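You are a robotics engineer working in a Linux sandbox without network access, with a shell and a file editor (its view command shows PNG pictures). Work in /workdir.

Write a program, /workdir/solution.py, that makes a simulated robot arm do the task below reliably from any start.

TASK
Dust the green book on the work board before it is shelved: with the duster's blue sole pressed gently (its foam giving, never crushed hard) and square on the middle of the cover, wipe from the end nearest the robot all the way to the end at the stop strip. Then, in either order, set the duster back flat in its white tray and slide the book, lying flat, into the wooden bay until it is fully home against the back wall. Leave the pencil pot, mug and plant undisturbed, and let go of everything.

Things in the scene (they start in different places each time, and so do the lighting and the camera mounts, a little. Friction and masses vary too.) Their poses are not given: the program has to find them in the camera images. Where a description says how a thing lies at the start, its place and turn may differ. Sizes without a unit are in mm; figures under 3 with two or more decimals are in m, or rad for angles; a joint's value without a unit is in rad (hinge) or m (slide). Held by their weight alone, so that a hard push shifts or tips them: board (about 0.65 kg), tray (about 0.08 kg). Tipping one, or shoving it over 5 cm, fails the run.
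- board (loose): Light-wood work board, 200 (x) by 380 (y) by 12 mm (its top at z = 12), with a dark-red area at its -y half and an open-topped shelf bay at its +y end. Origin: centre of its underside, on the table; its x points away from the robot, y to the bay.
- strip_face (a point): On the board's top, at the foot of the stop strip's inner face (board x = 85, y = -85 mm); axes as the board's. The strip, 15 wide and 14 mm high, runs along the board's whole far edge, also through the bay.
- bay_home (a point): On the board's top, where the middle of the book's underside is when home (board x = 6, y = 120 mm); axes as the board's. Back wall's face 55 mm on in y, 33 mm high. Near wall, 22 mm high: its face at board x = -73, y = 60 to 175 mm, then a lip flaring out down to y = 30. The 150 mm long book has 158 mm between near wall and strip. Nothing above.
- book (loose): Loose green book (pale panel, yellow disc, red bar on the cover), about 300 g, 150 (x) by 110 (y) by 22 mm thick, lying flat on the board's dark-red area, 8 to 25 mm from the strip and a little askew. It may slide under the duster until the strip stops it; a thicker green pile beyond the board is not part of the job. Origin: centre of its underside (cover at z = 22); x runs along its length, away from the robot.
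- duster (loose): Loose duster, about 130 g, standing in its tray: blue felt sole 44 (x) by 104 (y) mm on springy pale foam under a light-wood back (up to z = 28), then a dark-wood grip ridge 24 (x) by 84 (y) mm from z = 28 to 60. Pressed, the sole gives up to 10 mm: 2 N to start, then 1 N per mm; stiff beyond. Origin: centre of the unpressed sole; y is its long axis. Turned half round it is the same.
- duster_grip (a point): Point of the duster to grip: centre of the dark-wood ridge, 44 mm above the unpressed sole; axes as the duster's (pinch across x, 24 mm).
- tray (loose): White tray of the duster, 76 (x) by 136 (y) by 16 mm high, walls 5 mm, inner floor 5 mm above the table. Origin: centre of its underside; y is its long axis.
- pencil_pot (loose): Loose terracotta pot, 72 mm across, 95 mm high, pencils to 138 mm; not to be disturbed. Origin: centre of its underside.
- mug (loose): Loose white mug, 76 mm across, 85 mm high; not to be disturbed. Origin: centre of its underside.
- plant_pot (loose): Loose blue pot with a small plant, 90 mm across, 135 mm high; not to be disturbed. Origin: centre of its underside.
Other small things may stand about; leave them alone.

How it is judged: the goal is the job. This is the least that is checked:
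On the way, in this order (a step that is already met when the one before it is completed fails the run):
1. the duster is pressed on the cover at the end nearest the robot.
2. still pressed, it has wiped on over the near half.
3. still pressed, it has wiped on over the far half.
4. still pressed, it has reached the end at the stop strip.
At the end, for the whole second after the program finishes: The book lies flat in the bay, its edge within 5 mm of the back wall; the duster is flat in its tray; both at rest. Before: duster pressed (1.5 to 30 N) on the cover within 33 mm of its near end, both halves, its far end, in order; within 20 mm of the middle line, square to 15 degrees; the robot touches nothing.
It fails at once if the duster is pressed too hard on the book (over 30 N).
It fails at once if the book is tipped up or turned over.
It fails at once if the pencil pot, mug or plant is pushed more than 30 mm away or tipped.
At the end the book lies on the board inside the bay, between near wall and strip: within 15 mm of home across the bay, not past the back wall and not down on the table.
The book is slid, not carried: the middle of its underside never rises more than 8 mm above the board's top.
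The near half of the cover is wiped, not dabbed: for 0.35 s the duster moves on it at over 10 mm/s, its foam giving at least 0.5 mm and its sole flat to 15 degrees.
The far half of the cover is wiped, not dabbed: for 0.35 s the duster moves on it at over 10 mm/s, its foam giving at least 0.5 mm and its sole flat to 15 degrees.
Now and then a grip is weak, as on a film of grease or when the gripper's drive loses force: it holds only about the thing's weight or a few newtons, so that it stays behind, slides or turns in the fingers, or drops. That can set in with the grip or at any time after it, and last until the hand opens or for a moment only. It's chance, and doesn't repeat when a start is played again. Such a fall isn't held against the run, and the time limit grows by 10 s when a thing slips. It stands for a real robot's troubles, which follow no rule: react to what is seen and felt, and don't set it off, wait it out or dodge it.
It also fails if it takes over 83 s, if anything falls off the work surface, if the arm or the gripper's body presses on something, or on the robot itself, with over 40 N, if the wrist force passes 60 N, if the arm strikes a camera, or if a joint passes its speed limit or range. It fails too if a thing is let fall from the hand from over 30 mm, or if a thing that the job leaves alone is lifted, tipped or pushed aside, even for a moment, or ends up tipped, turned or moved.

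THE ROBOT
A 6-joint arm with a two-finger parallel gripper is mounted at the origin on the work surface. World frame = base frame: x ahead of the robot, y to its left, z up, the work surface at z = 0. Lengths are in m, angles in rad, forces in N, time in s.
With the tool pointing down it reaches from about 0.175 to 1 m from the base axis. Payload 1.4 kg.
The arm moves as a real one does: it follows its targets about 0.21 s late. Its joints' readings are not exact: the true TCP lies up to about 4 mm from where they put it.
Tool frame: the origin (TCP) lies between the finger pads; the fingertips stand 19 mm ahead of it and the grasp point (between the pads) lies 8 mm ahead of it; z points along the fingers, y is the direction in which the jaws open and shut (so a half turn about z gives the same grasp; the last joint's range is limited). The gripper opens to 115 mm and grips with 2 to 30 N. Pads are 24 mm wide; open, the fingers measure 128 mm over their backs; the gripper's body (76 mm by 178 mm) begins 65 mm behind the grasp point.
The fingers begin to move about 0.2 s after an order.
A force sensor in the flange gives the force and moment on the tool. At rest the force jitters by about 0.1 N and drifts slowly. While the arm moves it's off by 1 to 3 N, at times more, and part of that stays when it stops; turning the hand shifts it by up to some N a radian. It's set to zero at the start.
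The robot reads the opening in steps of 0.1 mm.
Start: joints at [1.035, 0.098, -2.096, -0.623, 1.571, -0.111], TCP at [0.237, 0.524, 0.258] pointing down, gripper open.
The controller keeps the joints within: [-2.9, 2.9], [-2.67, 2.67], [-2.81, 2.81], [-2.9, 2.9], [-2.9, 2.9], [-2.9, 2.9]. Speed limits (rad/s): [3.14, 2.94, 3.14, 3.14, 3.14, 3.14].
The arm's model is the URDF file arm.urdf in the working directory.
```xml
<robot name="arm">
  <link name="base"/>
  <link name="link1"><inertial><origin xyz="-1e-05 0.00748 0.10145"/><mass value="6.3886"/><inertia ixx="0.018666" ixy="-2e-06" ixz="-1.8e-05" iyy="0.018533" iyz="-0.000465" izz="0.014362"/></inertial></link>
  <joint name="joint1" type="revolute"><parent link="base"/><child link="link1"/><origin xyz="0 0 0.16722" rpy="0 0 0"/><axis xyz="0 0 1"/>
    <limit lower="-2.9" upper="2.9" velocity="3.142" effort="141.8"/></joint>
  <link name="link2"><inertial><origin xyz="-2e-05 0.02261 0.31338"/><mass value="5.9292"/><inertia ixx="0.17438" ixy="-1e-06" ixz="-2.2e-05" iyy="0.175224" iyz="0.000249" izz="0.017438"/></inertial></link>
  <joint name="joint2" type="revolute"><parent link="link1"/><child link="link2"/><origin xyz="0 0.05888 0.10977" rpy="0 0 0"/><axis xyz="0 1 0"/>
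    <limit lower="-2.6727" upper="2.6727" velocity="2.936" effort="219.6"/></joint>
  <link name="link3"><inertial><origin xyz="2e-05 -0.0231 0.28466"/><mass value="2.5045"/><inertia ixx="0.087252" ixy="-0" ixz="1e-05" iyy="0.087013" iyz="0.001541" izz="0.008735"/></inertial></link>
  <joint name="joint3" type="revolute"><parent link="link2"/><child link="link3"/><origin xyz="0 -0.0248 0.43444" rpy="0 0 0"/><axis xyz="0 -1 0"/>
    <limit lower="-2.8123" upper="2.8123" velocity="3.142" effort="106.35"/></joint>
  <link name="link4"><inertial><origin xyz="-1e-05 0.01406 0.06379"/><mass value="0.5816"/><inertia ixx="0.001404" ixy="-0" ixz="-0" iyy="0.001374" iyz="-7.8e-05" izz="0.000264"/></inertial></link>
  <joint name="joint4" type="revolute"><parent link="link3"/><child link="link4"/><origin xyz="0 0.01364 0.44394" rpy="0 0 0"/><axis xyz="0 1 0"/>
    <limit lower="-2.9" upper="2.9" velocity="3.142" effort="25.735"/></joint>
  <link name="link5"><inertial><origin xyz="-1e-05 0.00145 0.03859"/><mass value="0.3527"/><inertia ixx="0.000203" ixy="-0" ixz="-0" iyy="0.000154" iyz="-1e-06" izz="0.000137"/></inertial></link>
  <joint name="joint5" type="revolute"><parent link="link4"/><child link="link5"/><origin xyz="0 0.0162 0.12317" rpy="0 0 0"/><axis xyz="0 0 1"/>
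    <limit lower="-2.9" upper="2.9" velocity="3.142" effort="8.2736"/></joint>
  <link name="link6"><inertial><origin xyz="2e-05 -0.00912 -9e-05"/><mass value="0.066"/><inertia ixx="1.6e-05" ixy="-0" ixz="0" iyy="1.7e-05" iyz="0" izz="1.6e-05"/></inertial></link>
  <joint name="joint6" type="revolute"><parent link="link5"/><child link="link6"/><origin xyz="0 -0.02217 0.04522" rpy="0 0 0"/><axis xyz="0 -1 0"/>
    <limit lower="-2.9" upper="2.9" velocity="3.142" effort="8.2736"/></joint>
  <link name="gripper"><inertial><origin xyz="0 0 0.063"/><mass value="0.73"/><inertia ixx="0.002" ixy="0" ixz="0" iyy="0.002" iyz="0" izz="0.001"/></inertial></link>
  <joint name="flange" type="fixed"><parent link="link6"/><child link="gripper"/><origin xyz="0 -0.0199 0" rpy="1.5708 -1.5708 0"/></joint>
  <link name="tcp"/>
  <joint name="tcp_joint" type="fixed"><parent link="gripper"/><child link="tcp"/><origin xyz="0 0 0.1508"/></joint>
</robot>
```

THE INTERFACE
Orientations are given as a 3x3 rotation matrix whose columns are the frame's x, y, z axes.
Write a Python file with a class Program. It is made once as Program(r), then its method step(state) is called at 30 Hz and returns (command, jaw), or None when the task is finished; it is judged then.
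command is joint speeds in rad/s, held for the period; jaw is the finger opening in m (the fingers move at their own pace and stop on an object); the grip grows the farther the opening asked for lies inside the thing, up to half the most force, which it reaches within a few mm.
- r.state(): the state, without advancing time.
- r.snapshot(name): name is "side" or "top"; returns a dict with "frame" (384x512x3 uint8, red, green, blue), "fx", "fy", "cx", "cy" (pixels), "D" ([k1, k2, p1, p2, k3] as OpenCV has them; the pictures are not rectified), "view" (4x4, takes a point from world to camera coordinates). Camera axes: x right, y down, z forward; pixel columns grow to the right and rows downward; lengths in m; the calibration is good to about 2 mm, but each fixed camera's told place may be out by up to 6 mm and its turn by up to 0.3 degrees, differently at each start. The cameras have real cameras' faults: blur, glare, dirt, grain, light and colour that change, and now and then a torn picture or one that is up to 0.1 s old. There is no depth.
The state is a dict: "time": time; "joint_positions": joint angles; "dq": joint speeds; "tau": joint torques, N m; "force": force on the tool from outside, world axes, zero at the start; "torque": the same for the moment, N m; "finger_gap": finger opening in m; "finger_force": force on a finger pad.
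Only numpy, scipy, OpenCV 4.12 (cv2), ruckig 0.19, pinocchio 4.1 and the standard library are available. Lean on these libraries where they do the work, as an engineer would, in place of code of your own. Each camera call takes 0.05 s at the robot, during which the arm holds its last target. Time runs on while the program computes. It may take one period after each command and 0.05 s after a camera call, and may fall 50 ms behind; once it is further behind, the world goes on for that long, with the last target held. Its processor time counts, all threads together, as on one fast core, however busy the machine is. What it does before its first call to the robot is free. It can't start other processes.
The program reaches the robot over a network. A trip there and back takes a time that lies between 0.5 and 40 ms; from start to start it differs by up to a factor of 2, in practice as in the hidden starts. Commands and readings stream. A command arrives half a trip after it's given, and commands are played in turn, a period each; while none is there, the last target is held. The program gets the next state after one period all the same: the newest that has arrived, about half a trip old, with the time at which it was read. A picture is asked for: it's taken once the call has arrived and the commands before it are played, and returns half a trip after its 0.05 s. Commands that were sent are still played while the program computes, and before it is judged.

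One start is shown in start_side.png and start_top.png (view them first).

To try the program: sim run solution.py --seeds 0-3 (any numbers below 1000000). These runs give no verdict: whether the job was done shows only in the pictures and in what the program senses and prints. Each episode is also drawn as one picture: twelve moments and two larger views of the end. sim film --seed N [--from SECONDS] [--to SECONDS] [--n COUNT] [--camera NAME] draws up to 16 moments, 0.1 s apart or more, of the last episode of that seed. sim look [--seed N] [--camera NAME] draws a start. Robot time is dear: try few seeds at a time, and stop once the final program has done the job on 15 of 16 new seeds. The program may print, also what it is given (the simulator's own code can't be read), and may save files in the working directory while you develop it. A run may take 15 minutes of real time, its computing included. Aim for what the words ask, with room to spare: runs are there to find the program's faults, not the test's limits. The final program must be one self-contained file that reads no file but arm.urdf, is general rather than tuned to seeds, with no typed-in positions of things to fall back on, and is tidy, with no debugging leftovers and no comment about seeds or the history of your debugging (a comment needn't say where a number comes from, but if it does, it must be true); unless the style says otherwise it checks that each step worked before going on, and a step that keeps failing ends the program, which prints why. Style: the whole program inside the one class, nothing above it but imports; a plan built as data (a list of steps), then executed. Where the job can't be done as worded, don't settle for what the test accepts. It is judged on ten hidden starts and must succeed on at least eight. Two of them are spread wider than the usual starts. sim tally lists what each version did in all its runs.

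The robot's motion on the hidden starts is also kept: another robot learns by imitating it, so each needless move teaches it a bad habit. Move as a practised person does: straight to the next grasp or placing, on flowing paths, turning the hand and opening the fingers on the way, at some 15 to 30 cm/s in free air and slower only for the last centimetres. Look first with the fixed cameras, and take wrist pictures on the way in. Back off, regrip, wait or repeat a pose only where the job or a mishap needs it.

View /workdir/start_side.png

View /workdir/start_top.png

```bash
cd /workdir; ls -la; sim --help; sim run --help; sim look --help; nproc; python3 -V
```

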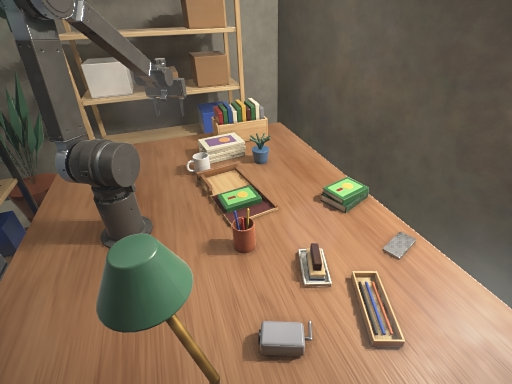

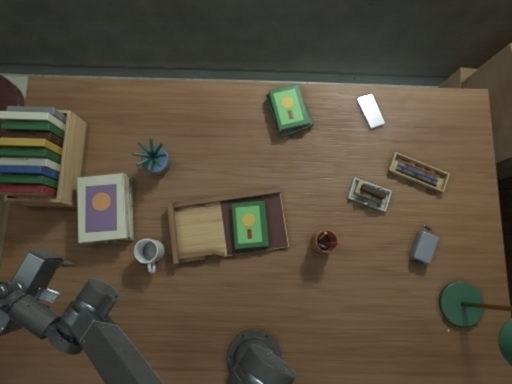

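```text
total 448
drwxr-xr-x  3 agent agent   4096 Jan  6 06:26 .
drwxr-xr-x 23 root  root    4096 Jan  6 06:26 ..
-rw-r--r--  1 agent agent   3050 Jan  1  1970 arm.urdf
drwxr-xr-x  2 agent agent   4096 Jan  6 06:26 pics
-rw-r--r--  1 agent agent 244769 Jan  1  1970 start_side.png
-rw-r--r--  1 agent agent 196272 Jan  1  1970 start_top.png
usage: sim [-h] {run,look,film,tally} ...

positional arguments:
  {run,look,film,tally}

options:
  -h, --help            show this help message and exit
usage: sim run [-h] [--seeds SEEDS] [--film] program

positional arguments:
  program

options:
  -h, --help     show this help message and exit
  --seeds SEEDS
  --film
usage: sim look [-h] [--seed SEED] [--camera CAMERA]

options:
  -h, --help       show this help message and exit
  --seed SEED
  --camera CAMERA
4
Python 3.13.15
```

```bash
cd /workdir; mkdir -p data; cat > grab.py <<'E'
import numpy as np, pickle, time, os
class Program:
    def __init__(s,r):
        s.r=r
    def step(s,st):
        out={'st':st}
        for n in ('top','side'):
            out[n]=[s.r.snapshot(n) for _ in range(3)]
        k=len(os.listdir('data'))
        pickle.dump(out,open('data/g%d_%d.pkl'%(k,os.getpid()),'wb'))
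        for n in ('top','side'):
            print({a:b for a,b in out[n][0].items() if a!='frame'})
        print(st, k, os.getpid())
        return None
E
time sim run grab.py --seeds 0-1; ls data pics; sim look --seed 2; sim tally
```

```text
seed 0: ran (1.7 s)
  peaks (forces smoothed over 0.04 s; joint_speed as a share of its limit): {'wrist_N': 0.03, 'joint_speed': 0.0}
  printed:
    {'fx': 351.616, 'fy': 351.616, 'cx': 255.5, 'cy': 191.5, 'D': array([-0.05,  0.06,  0.  ,  0.  ,  0.  ]), 'view': array([[ 1.09447465e-02, -9.99940004e-01,  4.48781530e-04,
             1.52043462e-02],
           [-9.86455076e-01, -1.08706054e-02, -1.63671050e-01,
             5.30735548e-01],
           [ 1.63666109e-01,  1.34863532e-03, -9.86514869e-01,
             1.12878363e+00],
           [ 0.00000000e+00,  0.00000000e+00,  0.00000000e+00,
             1.00000000e+00]])}
    {'fx': 281.73333333333335, 'fy': 281.73333333333335, 'cx': 262.73733333333337, 'cy': 185.8093333333333, 'D': array([0., 0., 0., 0., 0.]), 'view': array([[ 0.94428264, -0.32889925, -0.01247305, -0.49341647],
           [-0.18877199, -0.51014955, -0.83911416,  0.15869961],
           [ 0.2696209 ,  0.7947155 , -0.54381233,  1.03102622],
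           [ 0.        ,  0.        ,  0.        ,  1.        ]])}
    {'time': 0.0, 'joint_positions': array([ 1.03459833,  0.09859095, -2.09572077, -0.62243475,  1.57080114,
           -0.11140413]), 'dq': array([ 0.00056647, -0.00024634, -0.0008787 , -0.00018472, -0.00138311,
            0.00024121]), 'tau': array([ 2.87778144e-03, -1.77811923e+01,  1.52134460e+01, -2.28399986e+00,
           -3.19236491e-03,  2.40604639e-03]), 'force': array([0., 0., 0.]), 'torque': array([-3.46508573e-05, -4.87548632e-04,  2.94923238e-04]), 'finger_force': 0.0, 'finger_gap': 0.11506000000000001} 0 907
seed 1: ran (1.67 s)
  peaks (forces smoothed over 0.04 s; joint_speed as a share of its limit): {'wrist_N': 0.03, 'joint_speed': 0.0}
  printed:
    {'fx': 351.616, 'fy': 351.616, 'cx': 255.5, 'cy': 191.5, 'D': array([-0.05,  0.06,  0.  ,  0.  ,  0.  ]), 'view': array([[ 0.01415588, -0.99954511,  0.0266305 ,  0.00383814],
           [-0.98556142, -0.01844208, -0.16831097,  0.53285167],
           [ 0.16872553, -0.02386341, -0.98537416,  1.10894546],
           [ 0.        ,  0.        ,  0.        ,  1.        ]])}
    {'fx': 281.73333333333335, 'fy': 281.73333333333335, 'cx': 262.73733333333337, 'cy': 185.8093333333333, 'D': array([0., 0., 0., 0., 0.]), 'view': array([[ 0.95593739, -0.29350156, -0.00636664, -0.48480438],
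           [-0.1621862 , -0.50991666, -0.84479621,  0.15485934],
           [ 0.24470255,  0.80860487, -0.53505031,  1.03874712],
           [ 0.        ,  0.        ,  0.        ,  1.        ]])}
    {'time': 0.0, 'joint_positions': array([ 1.03460036,  0.09859281, -2.0957236 , -0.62243677,  1.57080171,
           -0.11139875]), 'dq': array([-0.00017782,  0.00027833, -0.00071995,  0.00021843,  0.00068801,
            0.00118033]), 'tau': array([ 4.20335562e-03, -1.77892080e+01,  1.52164714e+01, -2.28309207e+00,
            3.56246606e-03,  5.65334057e-03]), 'force': array([0., 0., 0.]), 'torque': array([0.00565097, 0.00376709, 0.00212935]), 'finger_force': 0.0, 'finger_gap': 0.11506000000000001} 1 908
2 run
data:
g0_907.pkl
g1_908.pkl

pics:
picture: /workdir/pics/look_1.png
version 1, grab.py: 2 runs, on seeds 0-1; peak wrist force 0 N, highest fall 0 mm, largest shift of a thing to be left alone 0 mm
The program as it stands hasn't run.

real	0m2.741s
user	0m0.027s
sys	0m0.000s
```

```bash
cd /workdir; sim run grab.py --seeds 2-19 | grep -E "^seed|fail"; ls data pics; cat > mont.py <<'E'
import pickle,glob,cv2,numpy as np
def load(k): return pickle.load(open(glob.glob('data/g%d_*'%k)[0],'rb'))
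if __name__=='__main__':
  for cam in('top','side'):
    for b in range(2):
        ims=[load(k)[cam][0]['frame'][...,::-1] for k in range(b*10,b*10+9)]
        cv2.imwrite('m_%s%d.png'%(cam,b),np.vstack([np.hstack(ims[i*3:i*3+3]) for i in range(3)]))
E
python3 mont.py
```

View /workdir/m_top0.png

View /workdir/m_side0.png

View /workdir/m_top1.png

```text
seed 2: ran (1.72 s)
seed 3: ran (1.72 s)
seed 4: ran (1.68 s)
seed 5: ran (1.67 s)
seed 6: ran (1.67 s)
seed 7: ran (1.7 s)
seed 8: ran (1.67 s)
seed 9: ran (1.67 s)
seed 10: ran (1.7 s)
seed 11: ran (1.71 s)
seed 12: ran (1.67 s)
seed 13: ran (1.71 s)
seed 14: ran (1.69 s)
seed 15: ran (1.72 s)
seed 16: ran (1.68 s)
seed 17: ran (1.69 s)
seed 18: ran (1.69 s)
seed 19: ran (1.72 s)
data:
g0_907.pkl
g10_3426.pkl
g11_4192.pkl
g12_4222.pkl
g13_4237.pkl
g14_4627.pkl
g15_5493.pkl
g16_5569.pkl
g17_5517.pkl
g18_5885.pkl
g19_6688.pkl
g1_908.pkl
g2_1591.pkl
g3_1595.pkl
g4_1592.pkl
g5_1594.pkl
g6_2581.pkl
g7_2855.pkl
g8_2851.pkl
g9_2848.pkl

pics:
look_1.png
```

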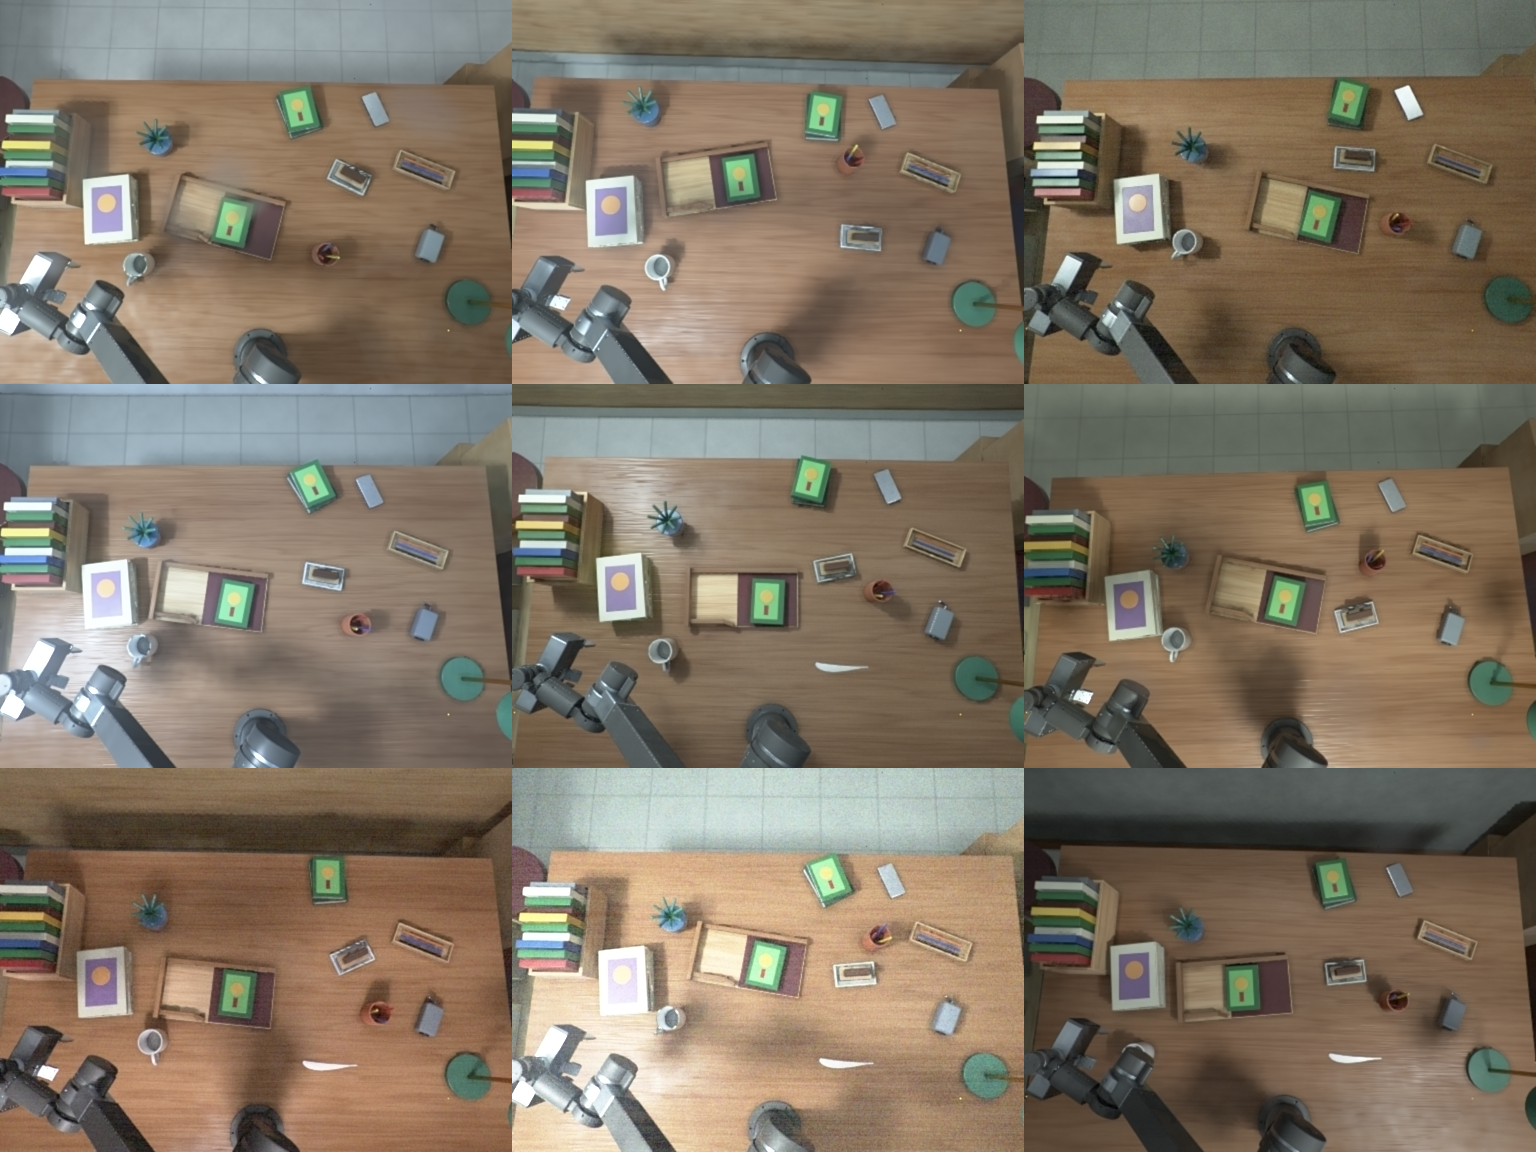

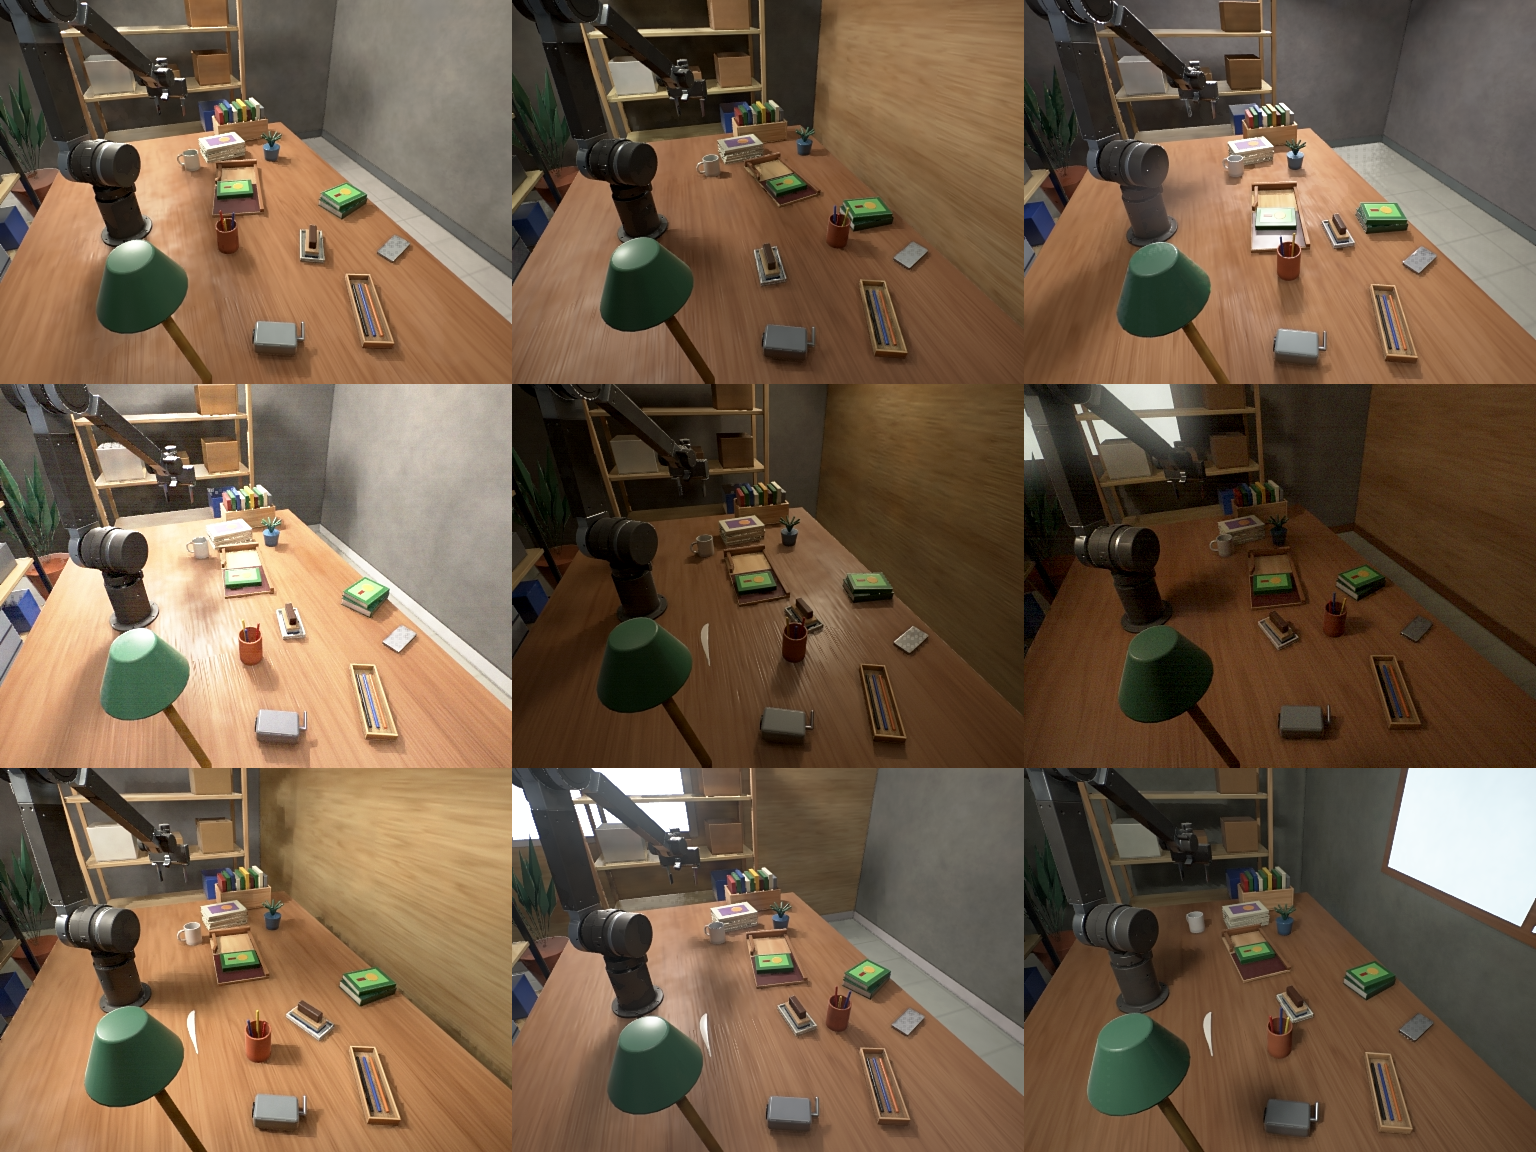

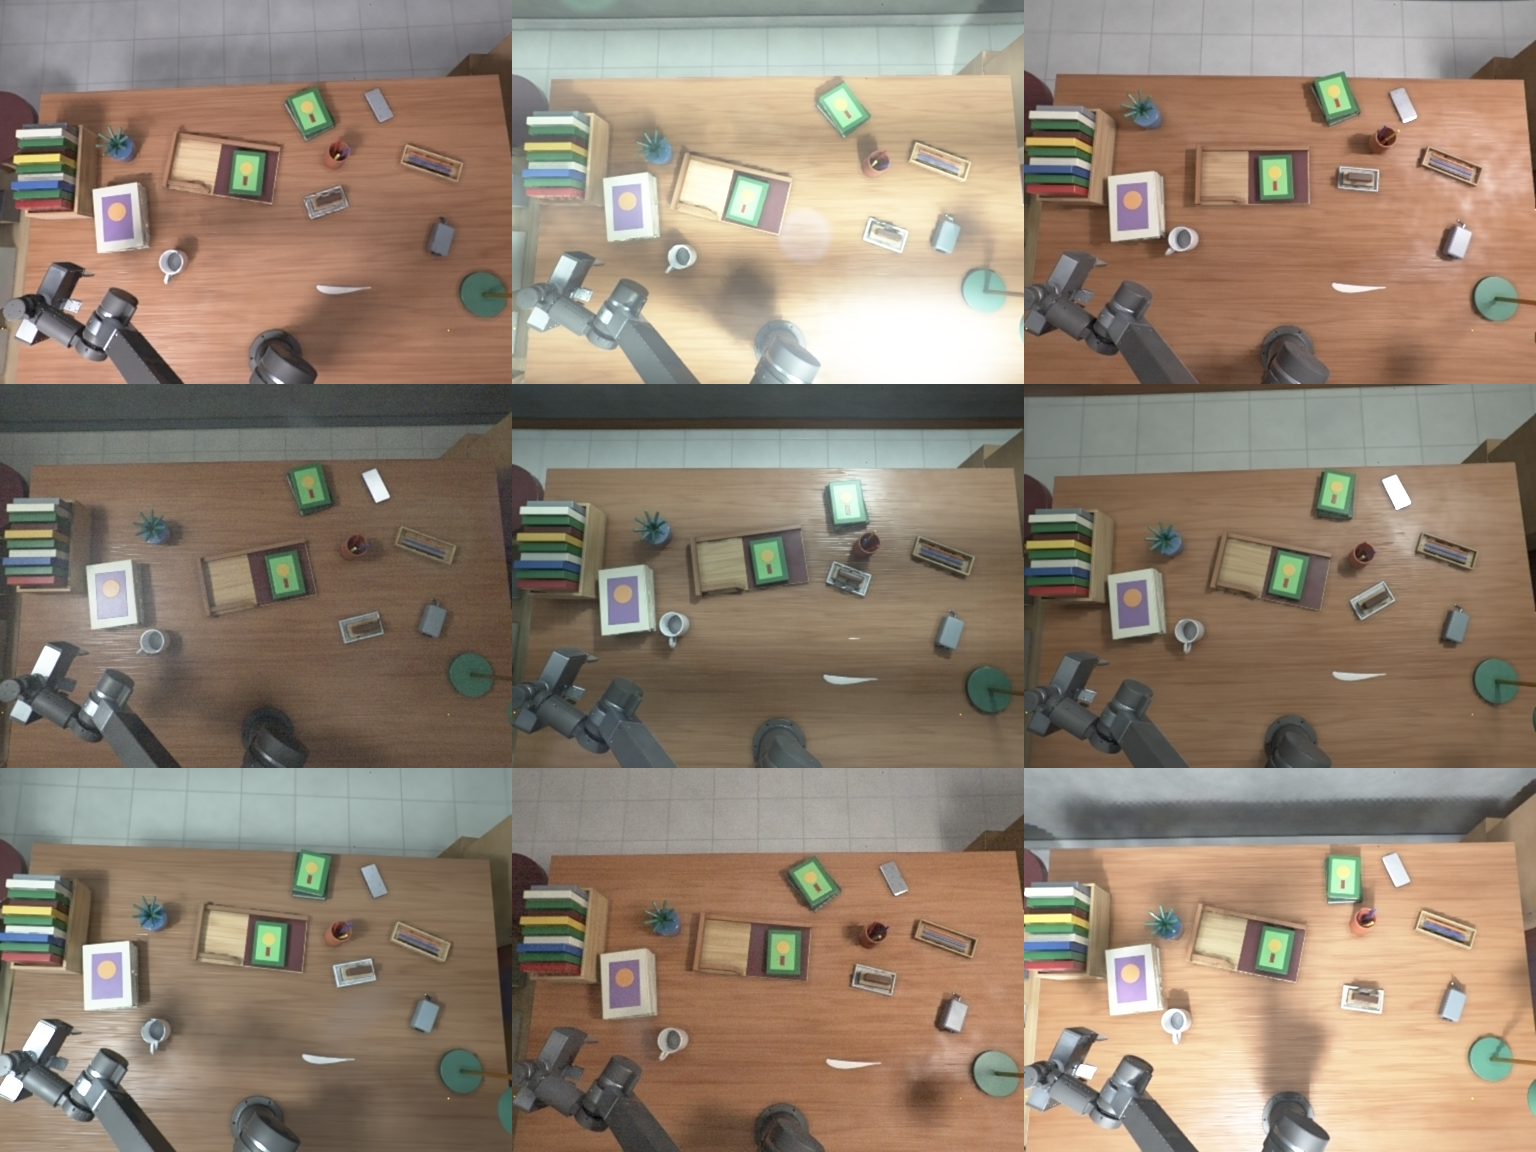

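```bash
cd /workdir; cat > zoom.py <<'E'
from mont import *
def avg(L): return np.mean([s['frame'] for s in L],0).astype(np.uint8)[...,::-1]
rows=[]
for k in (1,12,16):
    d=load(k)
    a=avg(d['top'])[125:265,140:400]; b=avg(d['side'])[155:295,170:370]
    rows.append(cv2.resize(np.hstack([a,b]),None,fx=4,fy=4,interpolation=cv2.INTER_CUBIC))
cv2.imwrite('z.png',np.vstack(rows))
for k in range(20):
    d=load(k)
    print(k,[np.round(np.linalg.inv(d[c][0]['view'])[:3,3],3) for c in('top','side')],[round(np.abs(d[c][0]['frame'].astype(int)-d[c][i]['frame']).mean(),1) for c in('top','side') for i in (1,2)])
E
python3 zoom.py
```

View /workdir/z.png

```text
0 [array([0.339, 0.019, 1.2  ]), array([ 0.218, -0.901,  0.688])] [np.float64(0.4), np.float64(2.1), np.float64(0.4), np.float64(0.4)]
1 [array([0.338, 0.04 , 1.182]), array([ 0.234, -0.903,  0.684])] [np.float64(0.4), np.float64(1.0), np.float64(3.1), np.float64(1.0)]
2 [array([0.336, 0.011, 1.184]), array([ 0.219, -0.892,  0.692])] [np.float64(4.0), np.float64(2.6), np.float64(0.5), np.float64(0.4)]
3 [array([0.342, 0.019, 1.214]), array([ 0.224, -0.904,  0.702])] [np.float64(3.7), np.float64(3.9), np.float64(3.0), np.float64(3.0)]
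4 [array([0.365, 0.008, 1.216]), array([ 0.235, -0.89 ,  0.68 ])] [np.float64(1.0), np.float64(3.6), np.float64(1.0), np.float64(1.0)]
5 [array([0.355, 0.011, 1.206]), array([ 0.211, -0.892,  0.682])] [np.float64(5.9), np.float64(1.6), np.float64(4.1), np.float64(3.5)]
6 [array([0.334, 0.024, 1.18 ]), array([ 0.219, -0.877,  0.674])] [np.float64(5.9), np.float64(3.3), np.float64(9.9), np.float64(3.1)]
7 [array([0.353, 0.014, 1.199]), array([ 0.21 , -0.88 ,  0.686])] [np.float64(5.3), np.float64(5.3), np.float64(1.6), np.float64(0.5)]
8 [array([0.338, 0.034, 1.217]), array([ 0.243, -0.883,  0.683])] [np.float64(7.6), np.float64(2.3), np.float64(0.7), np.float64(0.7)]
9 [array([0.323, 0.019, 1.191]), array([ 0.211, -0.907,  0.682])] [np.float64(2.1), np.float64(3.6), np.float64(4.1), np.float64(1.5)]
10 [array([0.334, 0.012, 1.203]), array([ 0.229, -0.877,  0.681])] [np.float64(6.4), np.float64(2.1), np.float64(6.7), np.float64(1.8)]
11 [array([0.349, 0.021, 1.217]), array([ 0.235, -0.915,  0.692])] [np.float64(29.9), np.float64(7.9), np.float64(27.8), np.float64(6.4)]
12 [array([0.346, 0.033, 1.188]), array([ 0.236, -0.88 ,  0.702])] [np.float64(4.2), np.float64(1.4), np.float64(11.3), np.float64(2.7)]
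13 [array([0.362, 0.03 , 1.211]), array([ 0.241, -0.9  ,  0.693])] [np.float64(2.7), np.float64(3.1), np.float64(0.6), np.float64(0.5)]
14 [array([0.367, 0.035, 1.191]), array([ 0.211, -0.91 ,  0.696])] [np.float64(18.1), np.float64(4.8), np.float64(3.2), np.float64(2.5)]
15 [array([0.368, 0.008, 1.21 ]), array([ 0.238, -0.897,  0.683])] [np.float64(1.0), np.float64(1.0), np.float64(2.8), np.float64(0.8)]
16 [array([0.342, 0.048, 1.211]), array([ 0.238, -0.896,  0.669])] [np.float64(6.0), np.float64(2.0), np.float64(7.0), np.float64(6.7)]
17 [array([0.325, 0.02 , 1.181]), array([ 0.214, -0.881,  0.669])] [np.float64(2.8), np.float64(3.0), np.float64(1.6), np.float64(1.6)]
18 [array([0.369, 0.025, 1.201]), array([ 0.22 , -0.895,  0.668])] [np.float64(7.1), np.float64(7.7), np.float64(1.9), np.float64(1.9)]
19 [array([0.36 , 0.021, 1.206]), array([ 0.227, -0.902,  0.686])] [np.float64(0.4), np.float64(0.4), np.float64(0.4), np.float64(0.4)]
```

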